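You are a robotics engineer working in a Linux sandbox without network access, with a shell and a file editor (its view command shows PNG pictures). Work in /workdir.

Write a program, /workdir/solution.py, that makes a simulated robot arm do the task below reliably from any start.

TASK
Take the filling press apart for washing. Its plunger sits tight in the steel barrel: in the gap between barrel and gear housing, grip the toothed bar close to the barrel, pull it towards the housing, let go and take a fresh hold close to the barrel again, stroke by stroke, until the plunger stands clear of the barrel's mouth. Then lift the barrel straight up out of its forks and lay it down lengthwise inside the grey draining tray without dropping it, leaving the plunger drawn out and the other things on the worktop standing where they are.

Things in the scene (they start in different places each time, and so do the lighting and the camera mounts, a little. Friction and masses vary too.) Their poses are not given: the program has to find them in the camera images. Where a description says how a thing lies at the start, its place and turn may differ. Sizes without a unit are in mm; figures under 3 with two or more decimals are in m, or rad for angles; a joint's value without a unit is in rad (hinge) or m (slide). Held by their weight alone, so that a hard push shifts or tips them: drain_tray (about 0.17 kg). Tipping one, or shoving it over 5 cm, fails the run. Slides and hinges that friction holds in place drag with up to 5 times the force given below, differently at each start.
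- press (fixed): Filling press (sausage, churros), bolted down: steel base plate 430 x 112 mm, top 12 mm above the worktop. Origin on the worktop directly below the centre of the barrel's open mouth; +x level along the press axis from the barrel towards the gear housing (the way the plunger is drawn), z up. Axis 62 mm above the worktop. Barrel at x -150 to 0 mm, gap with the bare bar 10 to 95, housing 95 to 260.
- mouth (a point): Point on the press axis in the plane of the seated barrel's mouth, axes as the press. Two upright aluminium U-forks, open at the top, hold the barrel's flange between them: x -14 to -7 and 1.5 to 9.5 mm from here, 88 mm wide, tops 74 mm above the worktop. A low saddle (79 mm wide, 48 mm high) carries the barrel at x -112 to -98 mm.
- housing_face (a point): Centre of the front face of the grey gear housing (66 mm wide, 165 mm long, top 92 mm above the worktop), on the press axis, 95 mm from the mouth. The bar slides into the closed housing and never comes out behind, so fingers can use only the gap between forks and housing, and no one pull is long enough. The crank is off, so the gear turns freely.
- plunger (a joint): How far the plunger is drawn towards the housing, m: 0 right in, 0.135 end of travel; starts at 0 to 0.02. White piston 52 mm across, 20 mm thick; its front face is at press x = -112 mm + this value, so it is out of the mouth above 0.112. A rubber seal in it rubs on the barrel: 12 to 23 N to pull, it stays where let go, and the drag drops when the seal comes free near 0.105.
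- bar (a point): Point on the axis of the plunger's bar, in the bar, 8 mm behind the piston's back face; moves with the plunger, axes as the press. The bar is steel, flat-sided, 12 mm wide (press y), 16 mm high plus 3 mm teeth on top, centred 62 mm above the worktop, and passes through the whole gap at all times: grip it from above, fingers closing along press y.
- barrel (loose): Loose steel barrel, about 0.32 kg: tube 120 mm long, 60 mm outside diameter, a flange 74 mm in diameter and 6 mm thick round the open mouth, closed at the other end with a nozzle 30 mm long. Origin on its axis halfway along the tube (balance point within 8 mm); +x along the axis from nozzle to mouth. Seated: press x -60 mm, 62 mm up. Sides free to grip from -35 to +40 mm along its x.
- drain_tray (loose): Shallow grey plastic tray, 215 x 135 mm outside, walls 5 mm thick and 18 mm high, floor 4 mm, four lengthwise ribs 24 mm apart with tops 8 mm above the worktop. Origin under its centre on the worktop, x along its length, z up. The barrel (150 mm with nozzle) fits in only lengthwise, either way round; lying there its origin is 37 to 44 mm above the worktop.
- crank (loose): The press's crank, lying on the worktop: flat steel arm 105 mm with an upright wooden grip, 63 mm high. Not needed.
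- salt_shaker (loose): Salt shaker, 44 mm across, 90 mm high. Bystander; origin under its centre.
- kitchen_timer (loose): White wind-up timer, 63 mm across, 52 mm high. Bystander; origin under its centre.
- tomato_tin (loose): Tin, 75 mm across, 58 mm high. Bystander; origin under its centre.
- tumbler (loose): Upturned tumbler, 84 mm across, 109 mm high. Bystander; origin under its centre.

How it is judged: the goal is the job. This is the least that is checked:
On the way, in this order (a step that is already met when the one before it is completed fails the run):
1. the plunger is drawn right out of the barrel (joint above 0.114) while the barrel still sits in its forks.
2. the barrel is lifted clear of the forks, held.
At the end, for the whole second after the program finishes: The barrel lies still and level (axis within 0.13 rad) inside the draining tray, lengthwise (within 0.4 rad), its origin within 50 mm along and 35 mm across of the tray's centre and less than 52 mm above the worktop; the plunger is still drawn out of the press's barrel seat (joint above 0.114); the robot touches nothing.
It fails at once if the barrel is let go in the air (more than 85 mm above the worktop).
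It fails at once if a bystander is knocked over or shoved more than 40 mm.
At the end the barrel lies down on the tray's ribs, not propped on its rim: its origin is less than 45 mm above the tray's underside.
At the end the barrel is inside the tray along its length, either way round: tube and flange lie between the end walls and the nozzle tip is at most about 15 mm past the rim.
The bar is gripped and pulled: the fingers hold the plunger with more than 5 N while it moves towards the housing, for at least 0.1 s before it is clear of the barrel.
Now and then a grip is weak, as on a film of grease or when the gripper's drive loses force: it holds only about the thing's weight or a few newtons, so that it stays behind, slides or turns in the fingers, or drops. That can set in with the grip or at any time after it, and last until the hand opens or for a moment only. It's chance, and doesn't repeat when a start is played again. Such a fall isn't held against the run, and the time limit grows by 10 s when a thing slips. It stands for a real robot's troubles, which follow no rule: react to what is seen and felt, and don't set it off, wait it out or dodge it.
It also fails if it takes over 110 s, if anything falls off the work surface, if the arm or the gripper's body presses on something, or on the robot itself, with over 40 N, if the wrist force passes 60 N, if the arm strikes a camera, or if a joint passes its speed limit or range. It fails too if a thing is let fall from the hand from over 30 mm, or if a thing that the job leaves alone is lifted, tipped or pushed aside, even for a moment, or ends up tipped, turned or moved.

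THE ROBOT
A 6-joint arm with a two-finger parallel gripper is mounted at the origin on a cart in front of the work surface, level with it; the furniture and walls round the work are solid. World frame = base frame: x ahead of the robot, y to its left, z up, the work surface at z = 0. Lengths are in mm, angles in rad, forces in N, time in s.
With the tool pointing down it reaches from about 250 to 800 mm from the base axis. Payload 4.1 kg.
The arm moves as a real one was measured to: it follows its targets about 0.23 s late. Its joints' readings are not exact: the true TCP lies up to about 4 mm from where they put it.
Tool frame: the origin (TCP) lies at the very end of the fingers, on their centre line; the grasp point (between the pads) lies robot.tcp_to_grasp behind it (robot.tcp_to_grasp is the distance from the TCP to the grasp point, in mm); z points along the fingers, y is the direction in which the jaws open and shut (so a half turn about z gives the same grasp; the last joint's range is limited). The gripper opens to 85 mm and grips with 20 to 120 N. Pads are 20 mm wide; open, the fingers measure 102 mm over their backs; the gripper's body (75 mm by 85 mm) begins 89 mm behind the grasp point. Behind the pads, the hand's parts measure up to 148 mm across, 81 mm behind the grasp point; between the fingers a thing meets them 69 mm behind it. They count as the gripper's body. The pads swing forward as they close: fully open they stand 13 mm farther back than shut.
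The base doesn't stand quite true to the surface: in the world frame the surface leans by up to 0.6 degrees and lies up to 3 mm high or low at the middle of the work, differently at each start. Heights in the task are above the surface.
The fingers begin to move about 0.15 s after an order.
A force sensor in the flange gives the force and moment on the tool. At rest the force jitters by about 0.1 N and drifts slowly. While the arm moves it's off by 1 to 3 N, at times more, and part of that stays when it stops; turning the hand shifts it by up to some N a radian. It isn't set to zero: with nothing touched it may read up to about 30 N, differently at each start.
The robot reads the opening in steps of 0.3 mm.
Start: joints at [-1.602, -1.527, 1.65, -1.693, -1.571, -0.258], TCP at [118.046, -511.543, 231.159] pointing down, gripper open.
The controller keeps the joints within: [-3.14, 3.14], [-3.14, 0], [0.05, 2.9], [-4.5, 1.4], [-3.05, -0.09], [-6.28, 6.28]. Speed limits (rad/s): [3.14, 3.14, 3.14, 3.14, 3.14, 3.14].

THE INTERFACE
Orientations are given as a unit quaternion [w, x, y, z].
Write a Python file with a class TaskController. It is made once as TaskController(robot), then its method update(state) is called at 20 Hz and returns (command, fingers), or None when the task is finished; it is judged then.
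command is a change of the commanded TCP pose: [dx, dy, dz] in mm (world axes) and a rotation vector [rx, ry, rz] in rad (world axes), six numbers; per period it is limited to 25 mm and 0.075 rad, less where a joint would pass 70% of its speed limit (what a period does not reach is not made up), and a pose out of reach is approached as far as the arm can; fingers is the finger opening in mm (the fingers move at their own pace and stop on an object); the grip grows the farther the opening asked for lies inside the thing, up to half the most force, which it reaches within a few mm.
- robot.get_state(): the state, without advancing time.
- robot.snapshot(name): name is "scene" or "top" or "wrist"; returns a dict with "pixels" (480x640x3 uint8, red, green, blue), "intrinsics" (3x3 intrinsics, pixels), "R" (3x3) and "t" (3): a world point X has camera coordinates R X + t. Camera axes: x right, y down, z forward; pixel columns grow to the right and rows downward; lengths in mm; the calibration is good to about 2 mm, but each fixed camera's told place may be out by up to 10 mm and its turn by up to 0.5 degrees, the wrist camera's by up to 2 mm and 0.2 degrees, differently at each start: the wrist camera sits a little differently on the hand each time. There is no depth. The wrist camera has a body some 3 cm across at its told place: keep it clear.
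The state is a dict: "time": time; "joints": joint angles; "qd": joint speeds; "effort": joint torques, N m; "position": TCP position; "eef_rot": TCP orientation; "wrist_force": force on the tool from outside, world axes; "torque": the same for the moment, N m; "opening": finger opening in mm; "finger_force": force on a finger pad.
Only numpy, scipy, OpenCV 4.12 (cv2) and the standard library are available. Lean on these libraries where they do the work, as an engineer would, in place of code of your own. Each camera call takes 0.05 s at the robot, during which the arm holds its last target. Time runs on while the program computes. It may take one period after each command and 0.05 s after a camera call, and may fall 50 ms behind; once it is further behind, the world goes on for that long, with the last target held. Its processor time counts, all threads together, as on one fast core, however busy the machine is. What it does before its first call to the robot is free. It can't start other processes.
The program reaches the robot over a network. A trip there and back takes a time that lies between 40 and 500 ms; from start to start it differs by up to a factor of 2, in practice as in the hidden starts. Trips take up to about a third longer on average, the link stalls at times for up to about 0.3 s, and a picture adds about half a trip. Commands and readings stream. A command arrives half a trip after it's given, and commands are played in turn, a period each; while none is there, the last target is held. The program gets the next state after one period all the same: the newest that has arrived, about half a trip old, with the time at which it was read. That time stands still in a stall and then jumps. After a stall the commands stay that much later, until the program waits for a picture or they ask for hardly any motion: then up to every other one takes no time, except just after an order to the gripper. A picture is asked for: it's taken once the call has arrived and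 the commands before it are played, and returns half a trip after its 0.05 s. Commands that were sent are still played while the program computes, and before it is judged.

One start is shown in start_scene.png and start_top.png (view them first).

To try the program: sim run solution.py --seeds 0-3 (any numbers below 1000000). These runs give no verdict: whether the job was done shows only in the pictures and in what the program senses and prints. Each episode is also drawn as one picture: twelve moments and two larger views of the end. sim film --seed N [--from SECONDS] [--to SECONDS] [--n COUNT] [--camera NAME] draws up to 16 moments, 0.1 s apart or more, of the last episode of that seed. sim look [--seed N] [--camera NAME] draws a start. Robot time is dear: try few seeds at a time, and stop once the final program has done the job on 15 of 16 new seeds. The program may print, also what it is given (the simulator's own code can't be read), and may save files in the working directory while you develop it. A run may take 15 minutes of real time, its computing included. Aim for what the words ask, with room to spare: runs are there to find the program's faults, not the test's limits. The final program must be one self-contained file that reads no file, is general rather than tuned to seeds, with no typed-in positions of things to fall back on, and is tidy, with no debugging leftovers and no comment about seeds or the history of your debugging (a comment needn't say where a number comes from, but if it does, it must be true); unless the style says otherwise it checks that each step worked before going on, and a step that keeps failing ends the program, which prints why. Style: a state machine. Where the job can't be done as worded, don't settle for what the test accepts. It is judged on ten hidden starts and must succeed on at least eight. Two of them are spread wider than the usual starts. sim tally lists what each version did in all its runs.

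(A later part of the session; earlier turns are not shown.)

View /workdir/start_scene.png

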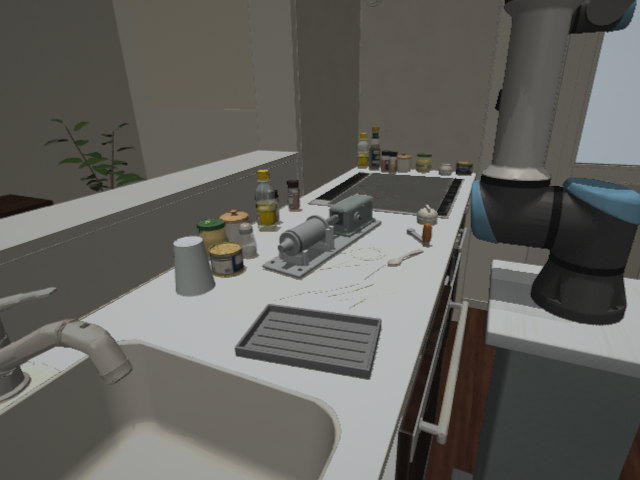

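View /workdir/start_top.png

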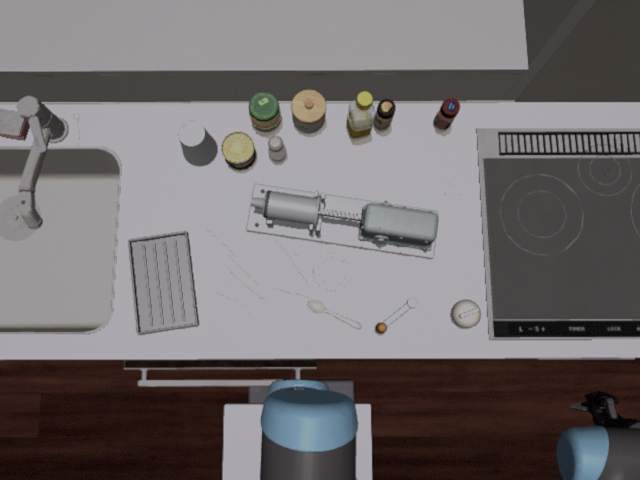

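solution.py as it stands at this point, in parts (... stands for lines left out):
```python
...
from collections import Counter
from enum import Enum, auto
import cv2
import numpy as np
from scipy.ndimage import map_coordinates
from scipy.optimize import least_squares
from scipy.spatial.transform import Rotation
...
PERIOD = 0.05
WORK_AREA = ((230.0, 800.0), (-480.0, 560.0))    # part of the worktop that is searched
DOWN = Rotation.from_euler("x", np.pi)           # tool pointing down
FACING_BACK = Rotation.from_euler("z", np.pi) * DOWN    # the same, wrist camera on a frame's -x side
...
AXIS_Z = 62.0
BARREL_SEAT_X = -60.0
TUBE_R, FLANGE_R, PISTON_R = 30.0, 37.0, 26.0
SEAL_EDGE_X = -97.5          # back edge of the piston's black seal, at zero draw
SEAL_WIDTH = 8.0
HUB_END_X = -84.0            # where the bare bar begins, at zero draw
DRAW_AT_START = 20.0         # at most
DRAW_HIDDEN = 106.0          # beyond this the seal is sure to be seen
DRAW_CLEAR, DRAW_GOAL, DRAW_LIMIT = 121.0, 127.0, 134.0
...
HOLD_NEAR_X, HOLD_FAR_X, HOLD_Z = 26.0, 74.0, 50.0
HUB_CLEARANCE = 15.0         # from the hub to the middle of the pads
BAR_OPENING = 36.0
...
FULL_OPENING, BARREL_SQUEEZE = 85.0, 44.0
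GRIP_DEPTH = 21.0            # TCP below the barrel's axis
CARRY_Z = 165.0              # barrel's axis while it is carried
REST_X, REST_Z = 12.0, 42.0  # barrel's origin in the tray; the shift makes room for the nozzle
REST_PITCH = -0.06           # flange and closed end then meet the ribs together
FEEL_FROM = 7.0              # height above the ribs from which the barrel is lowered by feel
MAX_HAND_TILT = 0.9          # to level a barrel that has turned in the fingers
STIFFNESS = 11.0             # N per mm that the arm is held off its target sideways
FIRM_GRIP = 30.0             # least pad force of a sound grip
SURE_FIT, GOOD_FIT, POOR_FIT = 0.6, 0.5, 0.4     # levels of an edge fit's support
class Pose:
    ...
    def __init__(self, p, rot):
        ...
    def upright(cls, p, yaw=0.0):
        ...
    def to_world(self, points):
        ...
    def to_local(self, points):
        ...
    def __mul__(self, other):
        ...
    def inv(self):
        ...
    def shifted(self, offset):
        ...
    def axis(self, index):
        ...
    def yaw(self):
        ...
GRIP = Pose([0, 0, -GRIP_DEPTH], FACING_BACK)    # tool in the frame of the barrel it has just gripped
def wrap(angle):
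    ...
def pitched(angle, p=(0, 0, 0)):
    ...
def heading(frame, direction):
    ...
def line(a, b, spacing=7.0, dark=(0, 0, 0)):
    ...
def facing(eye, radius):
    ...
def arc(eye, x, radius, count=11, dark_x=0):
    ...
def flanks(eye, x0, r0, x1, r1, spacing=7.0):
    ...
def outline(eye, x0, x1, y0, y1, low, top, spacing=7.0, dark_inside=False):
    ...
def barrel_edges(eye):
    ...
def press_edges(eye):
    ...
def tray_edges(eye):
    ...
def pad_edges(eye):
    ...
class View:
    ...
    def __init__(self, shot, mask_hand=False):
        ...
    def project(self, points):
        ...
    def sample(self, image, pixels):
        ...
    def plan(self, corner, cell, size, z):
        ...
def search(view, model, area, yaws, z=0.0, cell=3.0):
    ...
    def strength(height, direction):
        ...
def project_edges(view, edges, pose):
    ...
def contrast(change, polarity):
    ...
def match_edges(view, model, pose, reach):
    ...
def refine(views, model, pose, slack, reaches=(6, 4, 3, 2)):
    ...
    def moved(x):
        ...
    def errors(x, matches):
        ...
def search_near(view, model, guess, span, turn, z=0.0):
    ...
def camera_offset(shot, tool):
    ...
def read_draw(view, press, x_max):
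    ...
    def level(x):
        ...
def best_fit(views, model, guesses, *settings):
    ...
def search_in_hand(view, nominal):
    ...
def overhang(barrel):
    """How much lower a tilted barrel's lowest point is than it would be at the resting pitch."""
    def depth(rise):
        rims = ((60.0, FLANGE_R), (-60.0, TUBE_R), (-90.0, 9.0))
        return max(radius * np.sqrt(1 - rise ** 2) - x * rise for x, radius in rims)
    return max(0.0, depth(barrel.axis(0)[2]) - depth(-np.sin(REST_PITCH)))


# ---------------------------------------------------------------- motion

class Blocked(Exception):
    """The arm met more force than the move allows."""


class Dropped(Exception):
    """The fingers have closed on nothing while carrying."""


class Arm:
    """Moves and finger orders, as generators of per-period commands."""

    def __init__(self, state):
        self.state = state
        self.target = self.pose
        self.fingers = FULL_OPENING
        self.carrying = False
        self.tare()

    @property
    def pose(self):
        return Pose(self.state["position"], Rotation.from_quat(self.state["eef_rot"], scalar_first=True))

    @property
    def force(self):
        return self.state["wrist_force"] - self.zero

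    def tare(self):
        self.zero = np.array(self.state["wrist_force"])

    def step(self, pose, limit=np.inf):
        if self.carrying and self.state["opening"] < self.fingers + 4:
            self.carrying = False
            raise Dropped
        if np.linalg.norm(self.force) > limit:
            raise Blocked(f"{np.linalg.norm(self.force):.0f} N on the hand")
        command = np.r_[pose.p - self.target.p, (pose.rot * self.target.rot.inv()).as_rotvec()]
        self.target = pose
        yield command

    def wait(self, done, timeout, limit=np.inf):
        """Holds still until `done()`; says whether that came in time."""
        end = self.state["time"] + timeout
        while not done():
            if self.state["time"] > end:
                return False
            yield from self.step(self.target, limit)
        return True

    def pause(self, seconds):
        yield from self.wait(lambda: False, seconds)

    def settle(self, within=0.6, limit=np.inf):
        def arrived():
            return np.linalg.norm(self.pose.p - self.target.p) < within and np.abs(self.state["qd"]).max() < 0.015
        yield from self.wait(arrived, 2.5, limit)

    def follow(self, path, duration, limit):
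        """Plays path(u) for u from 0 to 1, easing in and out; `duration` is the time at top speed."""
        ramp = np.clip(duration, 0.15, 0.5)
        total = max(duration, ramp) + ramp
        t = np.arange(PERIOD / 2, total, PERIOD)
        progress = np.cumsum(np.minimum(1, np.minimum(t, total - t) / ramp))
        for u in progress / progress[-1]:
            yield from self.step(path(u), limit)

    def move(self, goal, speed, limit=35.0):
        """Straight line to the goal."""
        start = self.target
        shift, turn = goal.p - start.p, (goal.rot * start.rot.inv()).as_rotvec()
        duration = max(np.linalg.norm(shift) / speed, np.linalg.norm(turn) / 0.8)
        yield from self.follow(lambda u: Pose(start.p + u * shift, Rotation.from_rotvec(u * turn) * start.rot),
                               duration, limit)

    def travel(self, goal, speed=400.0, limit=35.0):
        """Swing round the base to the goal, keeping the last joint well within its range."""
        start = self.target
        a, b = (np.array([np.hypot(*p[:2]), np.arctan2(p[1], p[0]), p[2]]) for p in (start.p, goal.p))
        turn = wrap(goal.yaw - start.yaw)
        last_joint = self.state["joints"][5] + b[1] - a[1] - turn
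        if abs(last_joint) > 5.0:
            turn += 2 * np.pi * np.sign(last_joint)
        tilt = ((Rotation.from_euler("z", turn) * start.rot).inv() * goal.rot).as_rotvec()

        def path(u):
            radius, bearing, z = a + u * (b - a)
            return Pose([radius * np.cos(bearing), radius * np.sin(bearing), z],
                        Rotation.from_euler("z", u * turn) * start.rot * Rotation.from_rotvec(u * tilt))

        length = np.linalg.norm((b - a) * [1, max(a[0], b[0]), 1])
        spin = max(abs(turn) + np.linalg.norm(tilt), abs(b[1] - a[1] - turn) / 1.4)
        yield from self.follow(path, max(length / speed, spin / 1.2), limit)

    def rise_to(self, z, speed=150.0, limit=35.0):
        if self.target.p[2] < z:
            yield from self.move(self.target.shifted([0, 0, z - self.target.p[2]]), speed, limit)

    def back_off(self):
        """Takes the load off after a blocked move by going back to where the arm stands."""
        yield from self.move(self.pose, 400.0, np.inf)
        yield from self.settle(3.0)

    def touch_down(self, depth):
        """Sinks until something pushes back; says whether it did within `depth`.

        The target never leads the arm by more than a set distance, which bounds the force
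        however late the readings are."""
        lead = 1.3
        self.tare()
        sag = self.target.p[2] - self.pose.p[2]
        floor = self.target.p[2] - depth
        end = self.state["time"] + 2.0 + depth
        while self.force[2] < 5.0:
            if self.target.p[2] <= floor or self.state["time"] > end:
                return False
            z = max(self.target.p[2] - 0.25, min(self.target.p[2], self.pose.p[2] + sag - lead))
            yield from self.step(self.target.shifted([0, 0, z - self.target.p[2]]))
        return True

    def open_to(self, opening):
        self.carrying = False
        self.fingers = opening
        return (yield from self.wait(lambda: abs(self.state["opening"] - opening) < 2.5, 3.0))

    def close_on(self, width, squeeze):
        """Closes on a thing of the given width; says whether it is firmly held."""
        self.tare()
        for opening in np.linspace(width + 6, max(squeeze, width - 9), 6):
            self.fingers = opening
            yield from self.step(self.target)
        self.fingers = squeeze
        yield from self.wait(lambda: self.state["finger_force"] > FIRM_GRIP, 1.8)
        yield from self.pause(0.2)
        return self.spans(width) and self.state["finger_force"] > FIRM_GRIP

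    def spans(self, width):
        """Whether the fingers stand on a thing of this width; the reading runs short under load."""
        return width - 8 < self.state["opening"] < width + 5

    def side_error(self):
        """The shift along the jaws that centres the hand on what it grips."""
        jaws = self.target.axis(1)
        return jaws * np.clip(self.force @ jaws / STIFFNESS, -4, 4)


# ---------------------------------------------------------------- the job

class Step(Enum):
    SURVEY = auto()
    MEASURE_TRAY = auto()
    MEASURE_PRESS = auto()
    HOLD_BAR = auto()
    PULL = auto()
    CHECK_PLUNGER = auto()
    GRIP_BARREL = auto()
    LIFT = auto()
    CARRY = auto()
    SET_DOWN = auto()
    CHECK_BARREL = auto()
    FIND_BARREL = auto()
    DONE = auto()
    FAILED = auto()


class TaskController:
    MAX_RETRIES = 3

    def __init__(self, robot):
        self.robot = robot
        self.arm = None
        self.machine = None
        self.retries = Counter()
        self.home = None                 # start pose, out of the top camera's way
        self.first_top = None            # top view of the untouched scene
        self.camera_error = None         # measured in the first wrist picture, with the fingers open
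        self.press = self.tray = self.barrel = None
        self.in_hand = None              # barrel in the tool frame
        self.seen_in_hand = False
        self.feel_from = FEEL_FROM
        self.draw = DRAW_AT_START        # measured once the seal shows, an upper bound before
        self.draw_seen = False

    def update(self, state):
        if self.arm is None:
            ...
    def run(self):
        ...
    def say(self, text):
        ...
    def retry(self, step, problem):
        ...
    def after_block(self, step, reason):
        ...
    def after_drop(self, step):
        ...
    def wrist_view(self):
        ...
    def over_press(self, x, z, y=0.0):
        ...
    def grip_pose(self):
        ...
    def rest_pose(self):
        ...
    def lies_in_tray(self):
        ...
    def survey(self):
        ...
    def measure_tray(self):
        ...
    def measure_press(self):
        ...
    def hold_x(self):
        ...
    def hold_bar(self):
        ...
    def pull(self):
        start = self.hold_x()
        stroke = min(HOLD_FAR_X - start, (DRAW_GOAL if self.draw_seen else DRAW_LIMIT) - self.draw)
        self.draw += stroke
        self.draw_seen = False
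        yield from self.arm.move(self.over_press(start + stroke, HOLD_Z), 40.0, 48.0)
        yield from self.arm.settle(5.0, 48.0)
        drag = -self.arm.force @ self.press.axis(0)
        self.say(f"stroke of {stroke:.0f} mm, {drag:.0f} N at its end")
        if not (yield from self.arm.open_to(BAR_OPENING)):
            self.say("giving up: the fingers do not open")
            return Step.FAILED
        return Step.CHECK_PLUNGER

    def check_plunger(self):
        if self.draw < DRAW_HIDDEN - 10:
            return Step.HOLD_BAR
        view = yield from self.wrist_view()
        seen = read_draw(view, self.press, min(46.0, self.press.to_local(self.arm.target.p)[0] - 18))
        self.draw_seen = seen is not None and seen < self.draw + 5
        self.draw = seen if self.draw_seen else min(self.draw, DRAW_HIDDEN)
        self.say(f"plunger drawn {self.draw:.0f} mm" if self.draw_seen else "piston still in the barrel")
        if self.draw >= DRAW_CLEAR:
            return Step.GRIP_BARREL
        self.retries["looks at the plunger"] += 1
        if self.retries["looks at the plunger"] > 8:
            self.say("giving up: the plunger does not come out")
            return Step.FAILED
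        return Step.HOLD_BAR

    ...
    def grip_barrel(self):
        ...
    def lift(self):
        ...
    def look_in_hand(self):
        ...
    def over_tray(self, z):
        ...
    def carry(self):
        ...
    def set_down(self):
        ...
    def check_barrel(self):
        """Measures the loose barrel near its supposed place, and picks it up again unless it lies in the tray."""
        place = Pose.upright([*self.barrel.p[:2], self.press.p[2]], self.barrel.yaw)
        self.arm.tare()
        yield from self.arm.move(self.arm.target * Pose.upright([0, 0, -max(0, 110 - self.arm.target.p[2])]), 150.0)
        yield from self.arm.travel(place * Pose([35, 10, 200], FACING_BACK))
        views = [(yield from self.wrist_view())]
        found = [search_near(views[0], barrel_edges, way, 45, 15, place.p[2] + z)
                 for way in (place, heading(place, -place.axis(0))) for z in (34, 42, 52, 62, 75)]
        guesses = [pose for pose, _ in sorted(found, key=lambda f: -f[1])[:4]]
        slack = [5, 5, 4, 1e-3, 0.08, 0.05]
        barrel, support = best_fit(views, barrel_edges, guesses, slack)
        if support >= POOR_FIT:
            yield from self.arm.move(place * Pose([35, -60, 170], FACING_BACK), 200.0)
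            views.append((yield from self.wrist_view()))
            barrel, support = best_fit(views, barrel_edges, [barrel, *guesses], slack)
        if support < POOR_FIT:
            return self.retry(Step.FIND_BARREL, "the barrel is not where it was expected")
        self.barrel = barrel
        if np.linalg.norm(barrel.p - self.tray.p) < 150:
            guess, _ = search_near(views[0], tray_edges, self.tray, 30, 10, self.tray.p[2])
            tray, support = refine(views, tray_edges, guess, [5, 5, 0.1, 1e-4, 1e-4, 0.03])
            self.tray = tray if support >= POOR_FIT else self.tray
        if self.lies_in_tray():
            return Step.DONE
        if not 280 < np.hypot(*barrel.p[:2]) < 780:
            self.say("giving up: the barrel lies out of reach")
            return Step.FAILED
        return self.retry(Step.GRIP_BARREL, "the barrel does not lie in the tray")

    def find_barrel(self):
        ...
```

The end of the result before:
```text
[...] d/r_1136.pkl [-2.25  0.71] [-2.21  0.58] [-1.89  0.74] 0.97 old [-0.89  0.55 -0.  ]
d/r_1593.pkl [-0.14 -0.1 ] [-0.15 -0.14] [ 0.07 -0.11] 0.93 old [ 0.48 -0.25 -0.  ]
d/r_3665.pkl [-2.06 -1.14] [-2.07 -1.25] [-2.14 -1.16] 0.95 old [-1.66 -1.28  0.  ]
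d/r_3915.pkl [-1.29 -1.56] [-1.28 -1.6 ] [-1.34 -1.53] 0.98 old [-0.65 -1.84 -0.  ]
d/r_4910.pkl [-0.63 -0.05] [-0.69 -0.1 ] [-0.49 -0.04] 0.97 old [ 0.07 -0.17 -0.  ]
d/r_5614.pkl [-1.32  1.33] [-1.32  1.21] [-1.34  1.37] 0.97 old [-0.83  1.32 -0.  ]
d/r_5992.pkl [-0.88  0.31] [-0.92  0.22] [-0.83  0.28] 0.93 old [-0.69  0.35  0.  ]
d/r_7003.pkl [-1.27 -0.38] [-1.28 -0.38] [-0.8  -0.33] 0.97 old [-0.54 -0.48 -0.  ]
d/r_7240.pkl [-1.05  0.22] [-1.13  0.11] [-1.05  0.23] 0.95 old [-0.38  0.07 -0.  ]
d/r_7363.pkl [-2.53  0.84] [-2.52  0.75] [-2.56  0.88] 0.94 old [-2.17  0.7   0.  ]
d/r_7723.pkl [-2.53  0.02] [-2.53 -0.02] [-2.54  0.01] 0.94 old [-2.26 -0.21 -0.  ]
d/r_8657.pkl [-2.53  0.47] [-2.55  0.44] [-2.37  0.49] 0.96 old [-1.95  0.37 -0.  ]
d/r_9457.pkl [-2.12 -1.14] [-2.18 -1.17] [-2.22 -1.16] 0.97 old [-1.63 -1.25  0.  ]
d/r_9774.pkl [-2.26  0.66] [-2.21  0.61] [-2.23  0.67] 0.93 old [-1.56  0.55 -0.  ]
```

```bash
cd /workdir; cat > stage2_tail.py <<'E'

_Dev = TaskController
class TaskController(_Dev):
    pulls = lifts = 0
    def pull(s):
        s.pulls += 1
        if s.pulls == 1: s.arm.fingers = 16.; yield from s.arm.pause(0.3); print('staged bar slip')
        return (yield from super().pull())
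    def lift(s):
        s.lifts += 1
        if s.lifts == 1:
            print('staged: barrel stays behind'); s.arm.carrying = False; s.arm.fingers = 66.
            yield from s.arm.pause(0.3)
            yield from s.arm.move(s.arm.target.shifted([0, 0, 55]), 50.); yield from s.arm.settle()
            s.arm.fingers = BARREL_SQUEEZE; s.arm.carrying = True
            yield from s.arm.pause(2)
        return (yield from super().lift())
E
cat solution.py dev_tail.py stage2_tail.py > st4.py; sim run st4.py --seeds 15 | cut -c1-400
```

```text
seed 15: ran (79.58 s, 2.24 s of it while the program computed)
  peaks (forces smoothed over 0.04 s; joint_speed as a share of its limit): {'wrist_N': 14.57, 'joint_speed': 0.48}
  printed:
          search press_edges [617.  33.   0.] -1.64 0.8
          search tray_edges [452. 297.   0.] 0.16 0.92
           MEASURE_TRAY [('pad', array([412.79, 312.62, 234.93]), 0.98), ('pad', array([412.78, 312.62, 234.92]), 0.98), ('pad', array([412.79, 312.61, 234.94]), 0.98), ('pad', array([414.4 , 312.31, 238.87]), 0.61), ('tra', array([454.12, 291.61,   1.54]), 0.77), ('tra', array([454.12, 291.61,   1.53]), 0.77)] [-1.29 -1.55  0.  ]
           MEASURE_PRESS [('pre', array([623.38,  24.23,   3.31]), 0.83), ('pre', array([623.93,  24.17,   1.65]), 0.77)] 
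           side -0.17 [ 0.09 -1.91  4.09]
    staged bar slip
     20.2 s  stroke of 48 mm, 1 N at its end
           side -0.09 [-0.65 -1.    3.39]
     25.7 s  stroke of 48 mm, 8 N at its end
     26.4 s  piston still in the barrel
           side 0.1 [-0.35  1.05  3.52]
     31.0 s  stroke of 28 mm, 8 N at its end
     31.7 s  piston still in the barrel
           side -0.03 [ 0.73 -0.3   3.67]
     36.2 s  stroke of 28 mm, 4 N at its end
     37.0 s  plunger drawn 118 mm
           side 0.16 [-0.34  1.76  2.52]
     40.6 s  stroke of 9 mm, 3 N at its end
     41.2 s  plunger drawn 126 mm
           barrel grip [ 0.79 -1.67 -8.46] 56.67999999999999 63.8156634173356
    staged: barrel stays behind
     50.6 s  the barrel slipped out; next: CHECK_BARREL
     54.4 s  the barrel does not lie in the tray; next: GRIP_BARREL
           final [0.87, 0.67, 0.62, 0.74, 0.83, 0.82, 0.65, 0.6, 0.55] [-144.23  232.04   62.82] [0.25 0.97 0.01] tray moved [0. 0. 0.]
           barrel grip [-0.82 -2.21 -8.62] 56.67999999999999 64.37231368078244
           in hand [0.78]
           in hand [0.73]
           touch at 1.0
           final [0.82, 0.8, 0.68, 0.64, 0.73, 0.73, 0.75, 0.74, 0.5, 0.7] [ 9.08 -0.91 41.39] [ 1.   -0.    0.08] tray moved [2.65 1.42 0.44]
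     77.5 s  finished
    d/r_3915.pkl SURVEY@0 MEASURE_TRAY@0 MEASURE_PRESS@9 HOLD_BAR@14 PULL@18 CHECK_PLUNGER@21 HOLD_BAR@21 PULL@24 CHECK_PLUNGER@26 HOLD_BAR@26 PULL@29 CHECK_PLUNGER@32 HOLD_BAR@32 PULL@34 CHECK_PLUNGER@37 HOLD_BAR@37 PULL@40 CHECK_PLUNGER@41 GRIP_BARREL@41 LIFT@47 CHECK_BARREL@51 GRIP_BARREL@54 LIFT@59 CARRY@63 SET_DOWN@67 CHECK_BARREL@73
seed 15 drawn, picture: /workdir/pics/film_22_15.png
1 run
```

```bash
cd /workdir; python3 - <<'E'
s=open('solution.py').read()
def rep(a,b):
    global s
    assert s.count(a)==1,(s.count(a),a)
    s=s.replace(a,b)
rep('''        if self.lies_in_tray():
            return Step.DONE
''','''        if self.lies_in_tray():
            x, y, z = self.tray.to_local(barrel.p)
            self.say(f"the barrel lies in the tray: {abs(x):.0f} mm along, {abs(y):.0f} mm across, {z:.0f} mm up")
            return Step.DONE
''')
rep('''    MAX_RETRIES = 3
''','''    MAX_RETRIES = 3
    MAX_STROKES = 10
''')
rep('''        self.retries["looks at the plunger"] += 1
        if self.retries["looks at the plunger"] > 8:
            self.say("giving up: the plunger does not come out")
''','''        if self.strokes >= self.MAX_STROKES:
            self.say(f"giving up: the plunger is not out after {self.strokes} strokes")
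''')
rep('''        self.draw_seen = False

''','''        self.draw_seen = False
        self.strokes = 0

''')
rep('''        self.draw += stroke
''','''        self.strokes += 1
        self.draw += stroke
''')
rep('''        if self.draw < DRAW_HIDDEN - 10:
            return Step.HOLD_BAR
''','''        if self.draw < SEAL_WIDTH - SEAL_EDGE_X - 10:    # the seal cannot be out yet
            return Step.HOLD_BAR
'''.replace("SEAL_WIDTH - SEAL_EDGE_X - 10","-SEAL_EDGE_X"))
open('solution.py','w').write(s)
E
awk 'length>118' solution.py; grep -n -i "dbg\|seed\|pickle" solution.py; sed -n '/^class Blocked/,/^class Step/p' solution.py | head -175; sim run solution.py --seeds 100-107
```

```text
class Blocked(Exception):
    """The arm met more force than the move allows."""


class Dropped(Exception):
    """The fingers have closed on nothing while carrying."""


class Arm:
    """Moves and finger orders, as generators of per-period commands."""

    def __init__(self, state):
        self.state = state
        self.target = self.pose
        self.fingers = FULL_OPENING
        self.carrying = False
        self.tare()

    @property
    def pose(self):
        return Pose(self.state["position"], Rotation.from_quat(self.state["eef_rot"], scalar_first=True))

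    @property
    def force(self):
        return self.state["wrist_force"] - self.zero

    def tare(self):
        self.zero = np.array(self.state["wrist_force"])

    def step(self, pose, limit=np.inf):
        if self.carrying and self.state["opening"] < self.fingers + 4:
            self.carrying = False
            raise Dropped
        if np.linalg.norm(self.force) > limit:
            raise Blocked(f"{np.linalg.norm(self.force):.0f} N on the hand")
        command = np.r_[pose.p - self.target.p, (pose.rot * self.target.rot.inv()).as_rotvec()]
        self.target = pose
        yield command

    def wait(self, done, timeout, limit=np.inf):
        """Holds still until `done()`; says whether that came in time."""
        end = self.state["time"] + timeout
        while not done():
            if self.state["time"] > end:
                return False
            yield from self.step(self.target, limit)
        return True

    def pause(self, seconds):
        yield from self.wait(lambda: False, seconds)

    def settle(self, within=0.6, limit=np.inf):
        def arrived():
            return np.linalg.norm(self.pose.p - self.target.p) < within and np.abs(self.state["qd"]).max() < 0.015
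        yield from self.wait(arrived, 2.5, limit)

    def follow(self, path, duration, limit):
        """Plays path(u) for u from 0 to 1, easing in and out; `duration` is the time at top speed."""
        ramp = np.clip(duration, 0.15, 0.5)
        total = max(duration, ramp) + ramp
        t = np.arange(PERIOD / 2, total, PERIOD)
        progress = np.cumsum(np.minimum(1, np.minimum(t, total - t) / ramp))
        for u in progress / progress[-1]:
            yield from self.step(path(u), limit)

    def move(self, goal, speed, limit=35.0):
        """Straight line to the goal."""
        start = self.target
        shift, turn = goal.p - start.p, (goal.rot * start.rot.inv()).as_rotvec()
        duration = max(np.linalg.norm(shift) / speed, np.linalg.norm(turn) / 0.8)
        yield from self.follow(lambda u: Pose(start.p + u * shift, Rotation.from_rotvec(u * turn) * start.rot),
                               duration, limit)

    def travel(self, goal, speed=400.0, limit=35.0):
        """Swing round the base to the goal, keeping the last joint well within its range."""
        start = self.target
        a, b = (np.array([np.hypot(*p[:2]), np.arctan2(p[1], p[0]), p[2]]) for p in (start.p, goal.p))
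        turn = wrap(goal.yaw - start.yaw)
        last_joint = self.state["joints"][5] + b[1] - a[1] - turn
        if abs(last_joint) > 5.0:
            turn += 2 * np.pi * np.sign(last_joint)
        tilt = ((Rotation.from_euler("z", turn) * start.rot).inv() * goal.rot).as_rotvec()

        def path(u):
            radius, bearing, z = a + u * (b - a)
            return Pose([radius * np.cos(bearing), radius * np.sin(bearing), z],
                        Rotation.from_euler("z", u * turn) * start.rot * Rotation.from_rotvec(u * tilt))

        length = np.linalg.norm((b - a) * [1, max(a[0], b[0]), 1])
        spin = max(abs(turn) + np.linalg.norm(tilt), abs(b[1] - a[1] - turn) / 1.4)
        yield from self.follow(path, max(length / speed, spin / 1.2), limit)

    def rise_to(self, z, speed=150.0, limit=35.0):
        if self.target.p[2] < z:
            yield from self.move(self.target.shifted([0, 0, z - self.target.p[2]]), speed, limit)

    def back_off(self):
        """Takes the load off after a blocked move by going back to where the arm stands."""
        yield from self.move(self.pose, 400.0, np.inf)
        yield from self.settle(3.0)

    def touch_down(self, depth):
        """Sinks until something pushes back; says whether it did within `depth`.

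        The target never leads the arm by more than a set distance, which bounds the force
        however late the readings are."""
        lead = 1.3
        self.tare()
        sag = self.target.p[2] - self.pose.p[2]
        floor = self.target.p[2] - depth
        end = self.state["time"] + 2.0 + depth
        while self.force[2] < 5.0:
            if self.target.p[2] <= floor or self.state["time"] > end:
                return False
            z = max(self.target.p[2] - 0.25, min(self.target.p[2], self.pose.p[2] + sag - lead))
            yield from self.step(self.target.shifted([0, 0, z - self.target.p[2]]))
        return True

    def open_to(self, opening):
        self.carrying = False
        self.fingers = opening
        return (yield from self.wait(lambda: abs(self.state["opening"] - opening) < 2.5, 3.0))

    def close_on(self, width, squeeze):
        """Closes on a thing of the given width; says whether it is firmly held."""
        self.tare()
        for opening in np.linspace(width + 6, max(squeeze, width - 9), 6):
            self.fingers = opening
            yield from self.step(self.target)
        self.fingers = squeeze
        yield from self.wait(lambda: self.state["finger_force"] > FIRM_GRIP, 1.8)
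        yield from self.pause(0.2)
        return self.spans(width) and self.state["finger_force"] > FIRM_GRIP

    def spans(self, width):
        """Whether the fingers stand on a thing of this width; the reading runs short under load."""
        return width - 8 < self.state["opening"] < width + 5

    def side_error(self):
        """The shift along the jaws that centres the hand on what it grips."""
        jaws = self.target.axis(1)
        return jaws * np.clip(self.force @ jaws / STIFFNESS, -4, 4)


# ---------------------------------------------------------------- the job

class Step(Enum):
seed 100: ran (59.36 s, 2.39 s of it while the program computed)
  peaks (forces smoothed over 0.04 s; joint_speed as a share of its limit): {'wrist_N': 18.25, 'joint_speed': 0.51}
  printed:
     20.1 s  stroke of 48 mm, 9 N at its end
     25.9 s  stroke of 48 mm, 6 N at its end
     26.6 s  plunger drawn 108 mm
     31.2 s  stroke of 19 mm, 6 N at its end
     31.8 s  plunger drawn 126 mm
     57.2 s  the barrel lies in the tray: 12 mm along, 1 mm across, 41 mm up
     57.2 s  finished
seed 101: ran (55.03 s, 2.18 s of it while the program computed)
  peaks (forces smoothed over 0.04 s; joint_speed as a share of its limit): {'wrist_N': 17.03, 'joint_speed': 0.49}
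  printed:
     19.2 s  stroke of 48 mm, 13 N at its end
     24.4 s  stroke of 48 mm, 14 N at its end
     25.0 s  plunger drawn 104 mm
     29.4 s  stroke of 23 mm, 10 N at its end
     29.9 s  plunger drawn 126 mm
     53.1 s  the barrel lies in the tray: 10 mm along, 1 mm across, 42 mm up
     53.1 s  finished
seed 102: ran (54.11 s, 1.82 s of it while the program computed)
  peaks (forces smoothed over 0.04 s; joint_speed as a share of its limit): {'wrist_N': 14.71, 'joint_speed': 0.52}
  printed:
     18.8 s  stroke of 48 mm, 10 N at its end
     24.1 s  stroke of 48 mm, 4 N at its end
     24.7 s  plunger drawn 114 mm
     28.5 s  stroke of 13 mm, 5 N at its end
     29.1 s  plunger drawn 126 mm
     52.2 s  the barrel lies in the tray: 16 mm along, 0 mm across, 41 mm up
     52.2 s  finished
seed 103: ran (59.03 s, 2.02 s of it while the program computed)
  peaks (forces smoothed over 0.04 s; joint_speed as a share of its limit): {'wrist_N': 19.83, 'joint_speed': 0.51}
  printed:
     21.4 s  stroke of 48 mm, 6 N at its end
     27.1 s  stroke of 48 mm, 4 N at its end
     27.7 s  plunger drawn 109 mm
     32.3 s  stroke of 18 mm, 3 N at its end
     33.1 s  plunger drawn 127 mm
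     56.9 s  the barrel lies in the tray: 12 mm along, 1 mm across, 42 mm up
     56.9 s  finished
seed 104: ran (58.51 s, 1.87 s of it while the program computed)
  peaks (forces smoothed over 0.04 s; joint_speed as a share of its limit): {'wrist_N': 20.25, 'joint_speed': 0.48}
  printed:
     20.3 s  stroke of 48 mm, 12 N at its end
     25.8 s  stroke of 48 mm, 12 N at its end
     26.5 s  plunger drawn 106 mm
     31.0 s  stroke of 21 mm, 8 N at its end
     31.7 s  plunger drawn 126 mm
     56.4 s  the barrel lies in the tray: 12 mm along, 0 mm across, 41 mm up
     56.4 s  finished
seed 105: ran (60.41 s, 2.07 s of it while the program computed)
  peaks (forces smoothed over 0.04 s; joint_speed as a share of its limit): {'wrist_N': 13.5, 'joint_speed': 0.47}
  printed:
     21.8 s  stroke of 48 mm, 8 N at its end
     27.6 s  stroke of 48 mm, 8 N at its end
     28.3 s  plunger drawn 106 mm
     32.9 s  stroke of 20 mm, 5 N at its end
     33.6 s  plunger drawn 126 mm
     58.3 s  the barrel lies in the tray: 12 mm along, 0 mm across, 42 mm up
     58.3 s  finished
seed 106: ran (60.59 s, 3.24 s of it while the program computed)
  peaks (forces smoothed over 0.04 s; joint_speed as a share of its limit): {'wrist_N': 13.49, 'joint_speed': 0.51}
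  printed:
     21.3 s  stroke of 48 mm, 7 N at its end
     26.9 s  stroke of 48 mm, 9 N at its end
     27.5 s  piston still in the barrel
     32.3 s  stroke of 28 mm, 3 N at its end
     33.0 s  plunger drawn 127 mm
     58.5 s  the barrel lies in the tray: 11 mm along, 0 mm across, 41 mm up
     58.5 s  finished
seed 107: ran (56.03 s, 2.33 s of it while the program computed)
  peaks (forces smoothed over 0.04 s; joint_speed as a share of its limit): {'wrist_N': 13.86, 'joint_speed': 0.55}
  printed:
     19.8 s  stroke of 48 mm, 7 N at its end
     25.1 s  stroke of 48 mm, 9 N at its end
     25.7 s  plunger drawn 104 mm
     30.1 s  stroke of 23 mm, 3 N at its end
     30.7 s  plunger drawn 126 mm
     54.1 s  the barrel lies in the tray: 12 mm along, 1 mm across, 41 mm up
     54.1 s  finished
seed 100 drawn, picture: /workdir/pics/film_30_100.png
seed 101 drawn, picture: /workdir/pics/film_30_101.png
seed 102 drawn, picture: /workdir/pics/film_30_102.png
seed 103 drawn, picture: /workdir/pics/film_30_103.png
seed 104 drawn, picture: /workdir/pics/film_30_104.png
seed 105 drawn, picture: /workdir/pics/film_30_105.png
seed 106 drawn, picture: /workdir/pics/film_30_106.png
seed 107 drawn, picture: /workdir/pics/film_30_107.png
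8 run
```

```bash
cd /workdir; sim run solution.py --seeds 108-115; python3 - <<'E'
import cv2,glob,numpy as np
ims=[]
for s in range(100,116):
    im=cv2.imread(sorted(glob.glob(f'pics/film_*_{s}.png'))[-1])[675:]
    ims.append(cv2.resize(im,None,fx=.55,fy=.55,interpolation=cv2.INTER_AREA))
ims+=[ims[0]*0]*2
cv2.imwrite('m.png',np.vstack([np.hstack(ims[i:i+3]) for i in range(0,18,3)]))
E
sim tally
```

View /workdir/m.png

```text
seed 108: ran (56.9 s, 2.05 s of it while the program computed)
  peaks (forces smoothed over 0.04 s; joint_speed as a share of its limit): {'wrist_N': 17.54, 'joint_speed': 0.5}
  printed:
     20.2 s  stroke of 48 mm, 11 N at its end
     25.6 s  stroke of 48 mm, 13 N at its end
     26.3 s  plunger drawn 102 mm
     30.9 s  stroke of 25 mm, 8 N at its end
     31.5 s  plunger drawn 125 mm
     54.7 s  the barrel lies in the tray: 12 mm along, 1 mm across, 41 mm up
     54.7 s  finished
seed 109: ran (54.61 s, 2.25 s of it while the program computed)
  peaks (forces smoothed over 0.04 s; joint_speed as a share of its limit): {'wrist_N': 20.6, 'joint_speed': 0.5}
  printed:
     19.2 s  stroke of 48 mm, 11 N at its end
     24.4 s  stroke of 48 mm, 10 N at its end
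     25.0 s  plunger drawn 104 mm
     29.3 s  stroke of 23 mm, 5 N at its end
     29.9 s  plunger drawn 126 mm
     52.7 s  the barrel lies in the tray: 11 mm along, 1 mm across, 42 mm up
     52.7 s  finished
seed 110: ran (58.73 s, 2.08 s of it while the program computed)
  peaks (forces smoothed over 0.04 s; joint_speed as a share of its limit): {'wrist_N': 19.43, 'joint_speed': 0.5}
  printed:
     20.4 s  stroke of 48 mm, 7 N at its end
     25.9 s  stroke of 48 mm, 7 N at its end
     26.6 s  piston still in the barrel
     31.3 s  stroke of 28 mm, 4 N at its end
     32.0 s  plunger drawn 124 mm
     56.5 s  the barrel lies in the tray: 13 mm along, 0 mm across, 41 mm up
     56.5 s  finished
seed 111: ran (54.86 s, 2.08 s of it while the program computed)
  peaks (forces smoothed over 0.04 s; joint_speed as a share of its limit): {'wrist_N': 13.53, 'joint_speed': 0.52}
  printed:
     19.3 s  stroke of 48 mm, 9 N at its end
     24.6 s  stroke of 48 mm, 9 N at its end
     25.2 s  piston still in the barrel
     29.6 s  stroke of 28 mm, 7 N at its end
     30.1 s  plunger drawn 126 mm
     52.9 s  the barrel lies in the tray: 12 mm along, 0 mm across, 43 mm up
     52.9 s  finished
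seed 112: ran (61.4 s, 1.98 s of it while the program computed)
  peaks (forces smoothed over 0.04 s; joint_speed as a share of its limit): {'wrist_N': 14.02, 'joint_speed': 0.53}
  printed:
     20.9 s  stroke of 48 mm, 9 N at its end
     26.8 s  stroke of 48 mm, 9 N at its end
     27.4 s  piston still in the barrel
     32.4 s  stroke of 28 mm, 6 N at its end
     33.2 s  plunger drawn 127 mm
     59.2 s  the barrel lies in the tray: 11 mm along, 1 mm across, 43 mm up
     59.2 s  finished
seed 113: ran (60.18 s, 1.8 s of it while the program computed)
  peaks (forces smoothed over 0.04 s; joint_speed as a share of its limit): {'wrist_N': 19.83, 'joint_speed': 0.48}
  printed:
     19.6 s  stroke of 48 mm, 12 N at its end
     24.9 s  stroke of 48 mm, 11 N at its end
     25.5 s  piston still in the barrel
     30.1 s  stroke of 28 mm, 9 N at its end
     30.7 s  plunger drawn 120 mm
     33.9 s  stroke of 7 mm, 8 N at its end
     34.5 s  plunger drawn 126 mm
     58.1 s  the barrel lies in the tray: 15 mm along, 0 mm across, 43 mm up
     58.1 s  finished
seed 114: ran (54.68 s, 2.01 s of it while the program computed)
  peaks (forces smoothed over 0.04 s; joint_speed as a share of its limit): {'wrist_N': 15.8, 'joint_speed': 0.47}
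  printed:
     19.8 s  stroke of 48 mm, 6 N at its end
     25.0 s  stroke of 48 mm, 2 N at its end
     25.6 s  plunger drawn 113 mm
     29.5 s  stroke of 14 mm, 2 N at its end
     30.1 s  plunger drawn 127 mm
     52.7 s  the barrel lies in the tray: 12 mm along, 0 mm across, 41 mm up
     52.7 s  finished
seed 115: ran (58.79 s, 2.94 s of it while the program computed)
  peaks (forces smoothed over 0.04 s; joint_speed as a share of its limit): {'wrist_N': 17.18, 'joint_speed': 0.52}
  printed:
     21.4 s  stroke of 48 mm, 11 N at its end
     26.9 s  stroke of 48 mm, 11 N at its end
     27.6 s  piston still in the barrel
     32.2 s  stroke of 28 mm, 7 N at its end
     32.9 s  plunger drawn 126 mm
     56.8 s  the barrel lies in the tray: 17 mm along, 0 mm across, 42 mm up
     56.8 s  finished
seed 108 drawn, picture: /workdir/pics/film_38_108.png
seed 109 drawn, picture: /workdir/pics/film_38_109.png
seed 110 drawn, picture: /workdir/pics/film_38_110.png
seed 111 drawn, picture: /workdir/pics/film_38_111.png
seed 112 drawn, picture: /workdir/pics/film_38_112.png
seed 113 drawn, picture: /workdir/pics/film_38_113.png
seed 114 drawn, picture: /workdir/pics/film_38_114.png
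seed 115 drawn, picture: /workdir/pics/film_38_115.png
8 run
version 1, probe0.py: 1 runs, on seeds 0; peak wrist force 0 N, highest fall 0 mm, largest shift of a thing to be left alone 2 mm
version 2, probe1.py: 1 runs, on seeds 0; peak wrist force 1 N, highest fall 0 mm, largest shift of a thing to be left alone 2 mm
version 3, probe2.py: 1 runs, on seeds 5; peak wrist force 23 N, highest fall 0 mm, largest shift of a thing to be left alone 0 mm
version 4, dev.py: 3 runs, on seeds 0-2; peak wrist force 60 N, highest fall 0 mm, largest shift of a thing to be left alone 3 mm
version 5, dev.py: 4 runs, on seeds 2-5; peak wrist force 59 N, highest fall 0 mm, largest shift of a thing to be left alone 3 mm
version 6, st1.py: 1 runs, on seeds 6; peak wrist force 19 N, highest fall 0 mm, largest shift of a thing to be left alone 0 mm
version 7, st2.py: 1 runs, on seeds 1; peak wrist force 20 N, highest fall 3 mm, largest shift of a thing to be left alone 3 mm
version 8, st3.py: 1 runs, on seeds 7; peak wrist force 16 N, highest fall 1 mm, largest shift of a thing to be left alone 2 mm
version 9, dev.py: 8 runs, on seeds 10-17; peak wrist force 21 N, highest fall 0 mm, largest shift of a thing to be left alone 3 mm
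version 10, st4.py: 1 runs, on seeds 15; peak wrist force 15 N, highest fall 0 mm, largest shift of a thing to be left alone 0 mm
version 11, solution.py as it stands: 16 runs, on seeds 100-115; peak wrist force 21 N, highest fall 0 mm, largest shift of a thing to be left alone 3 mm
```

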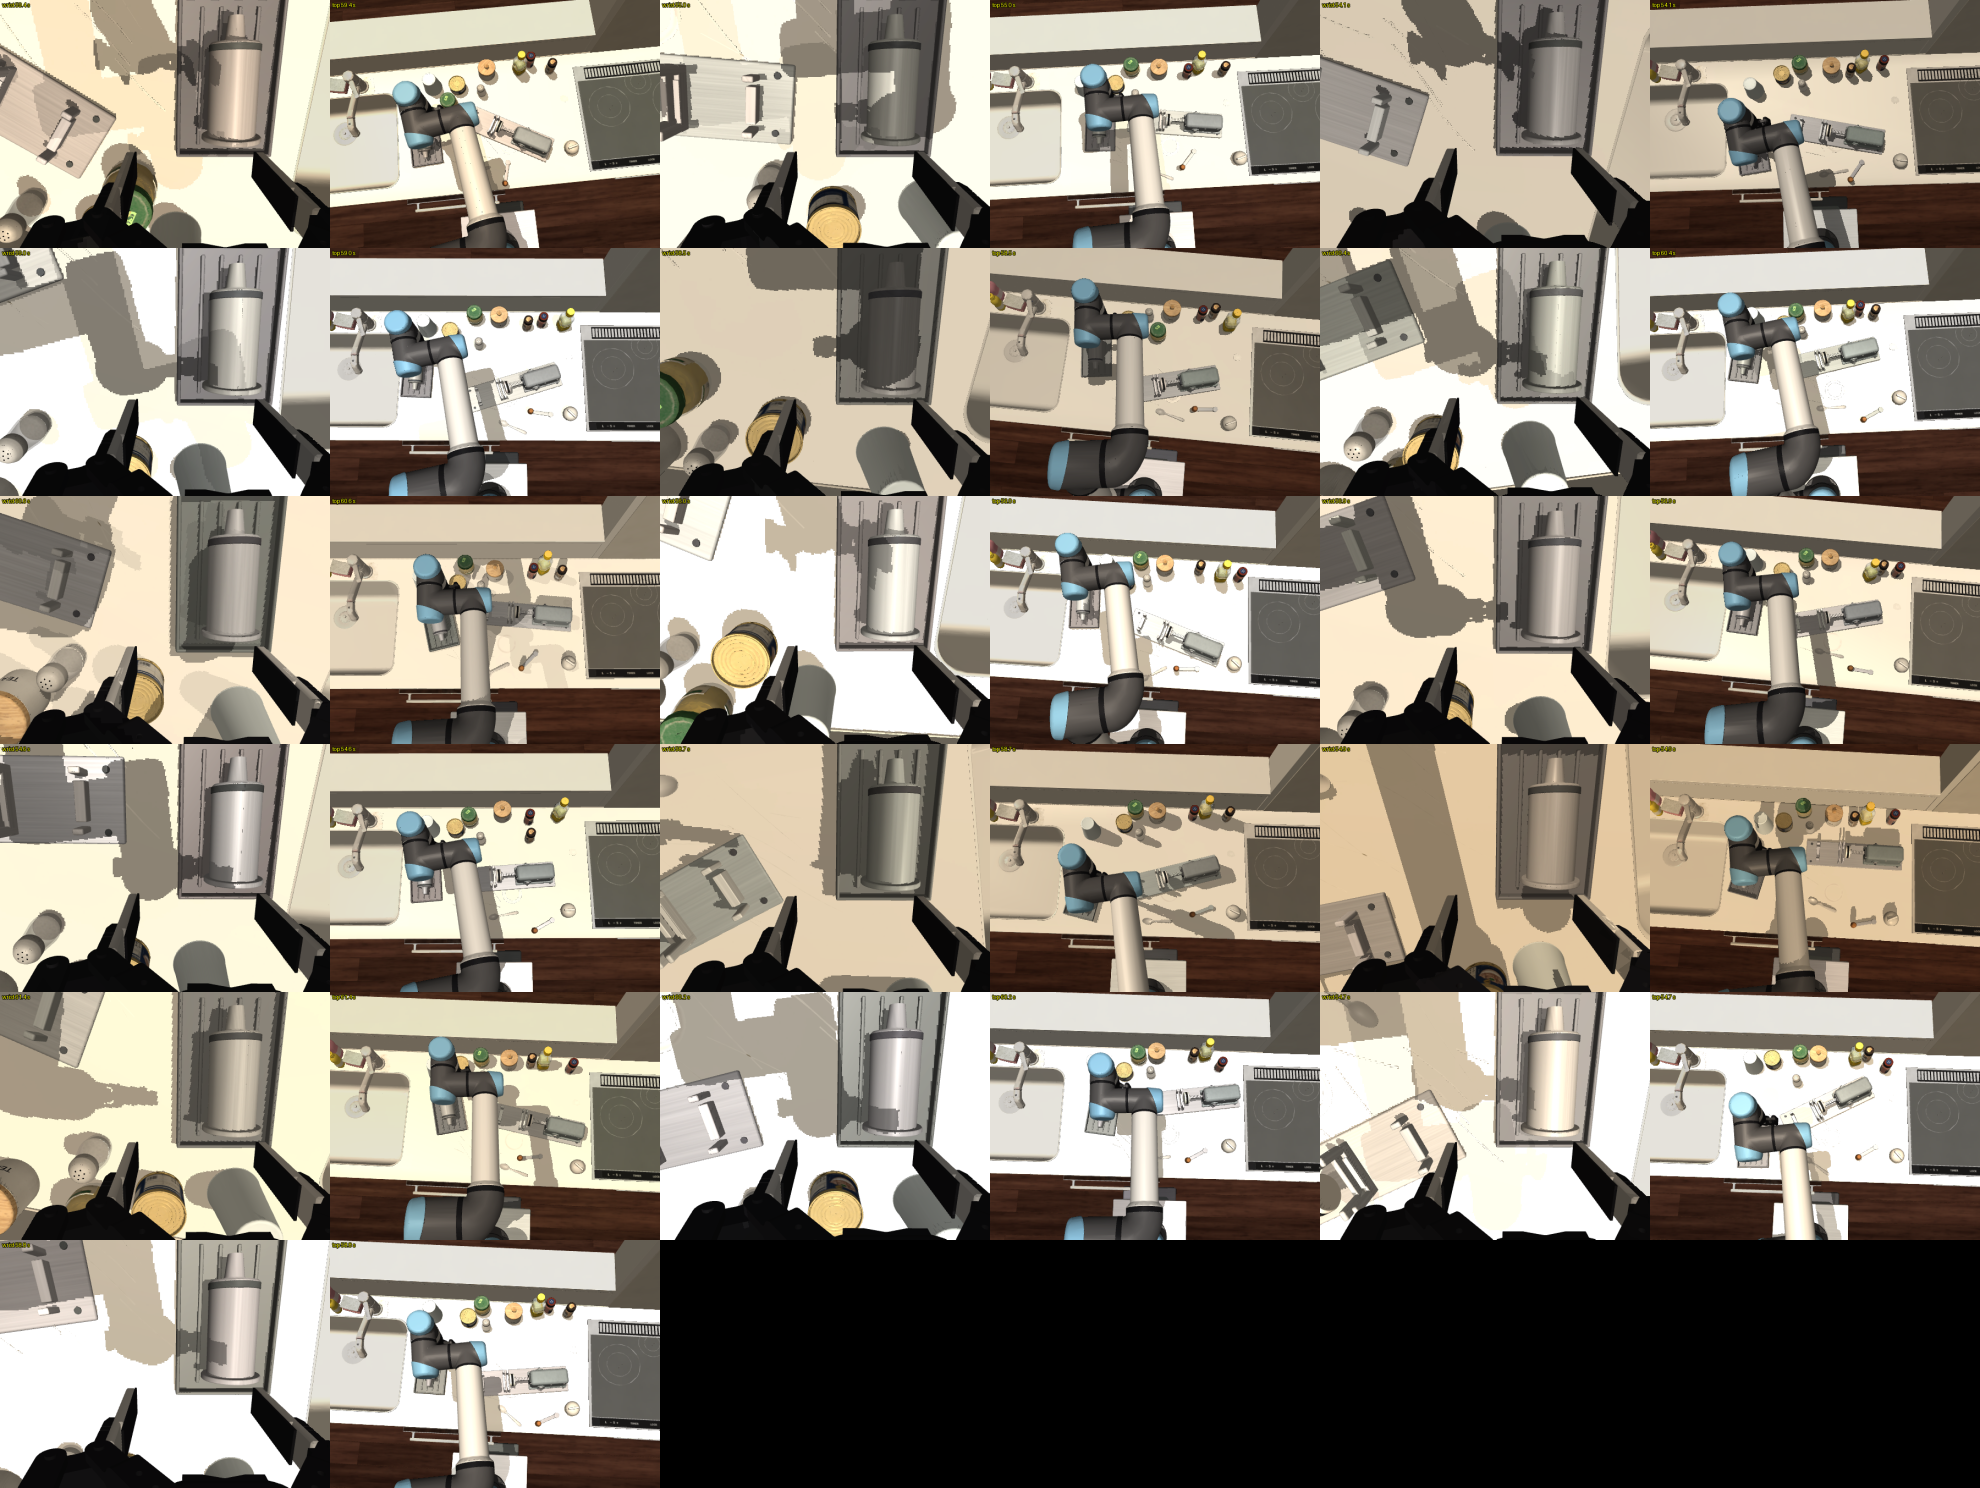

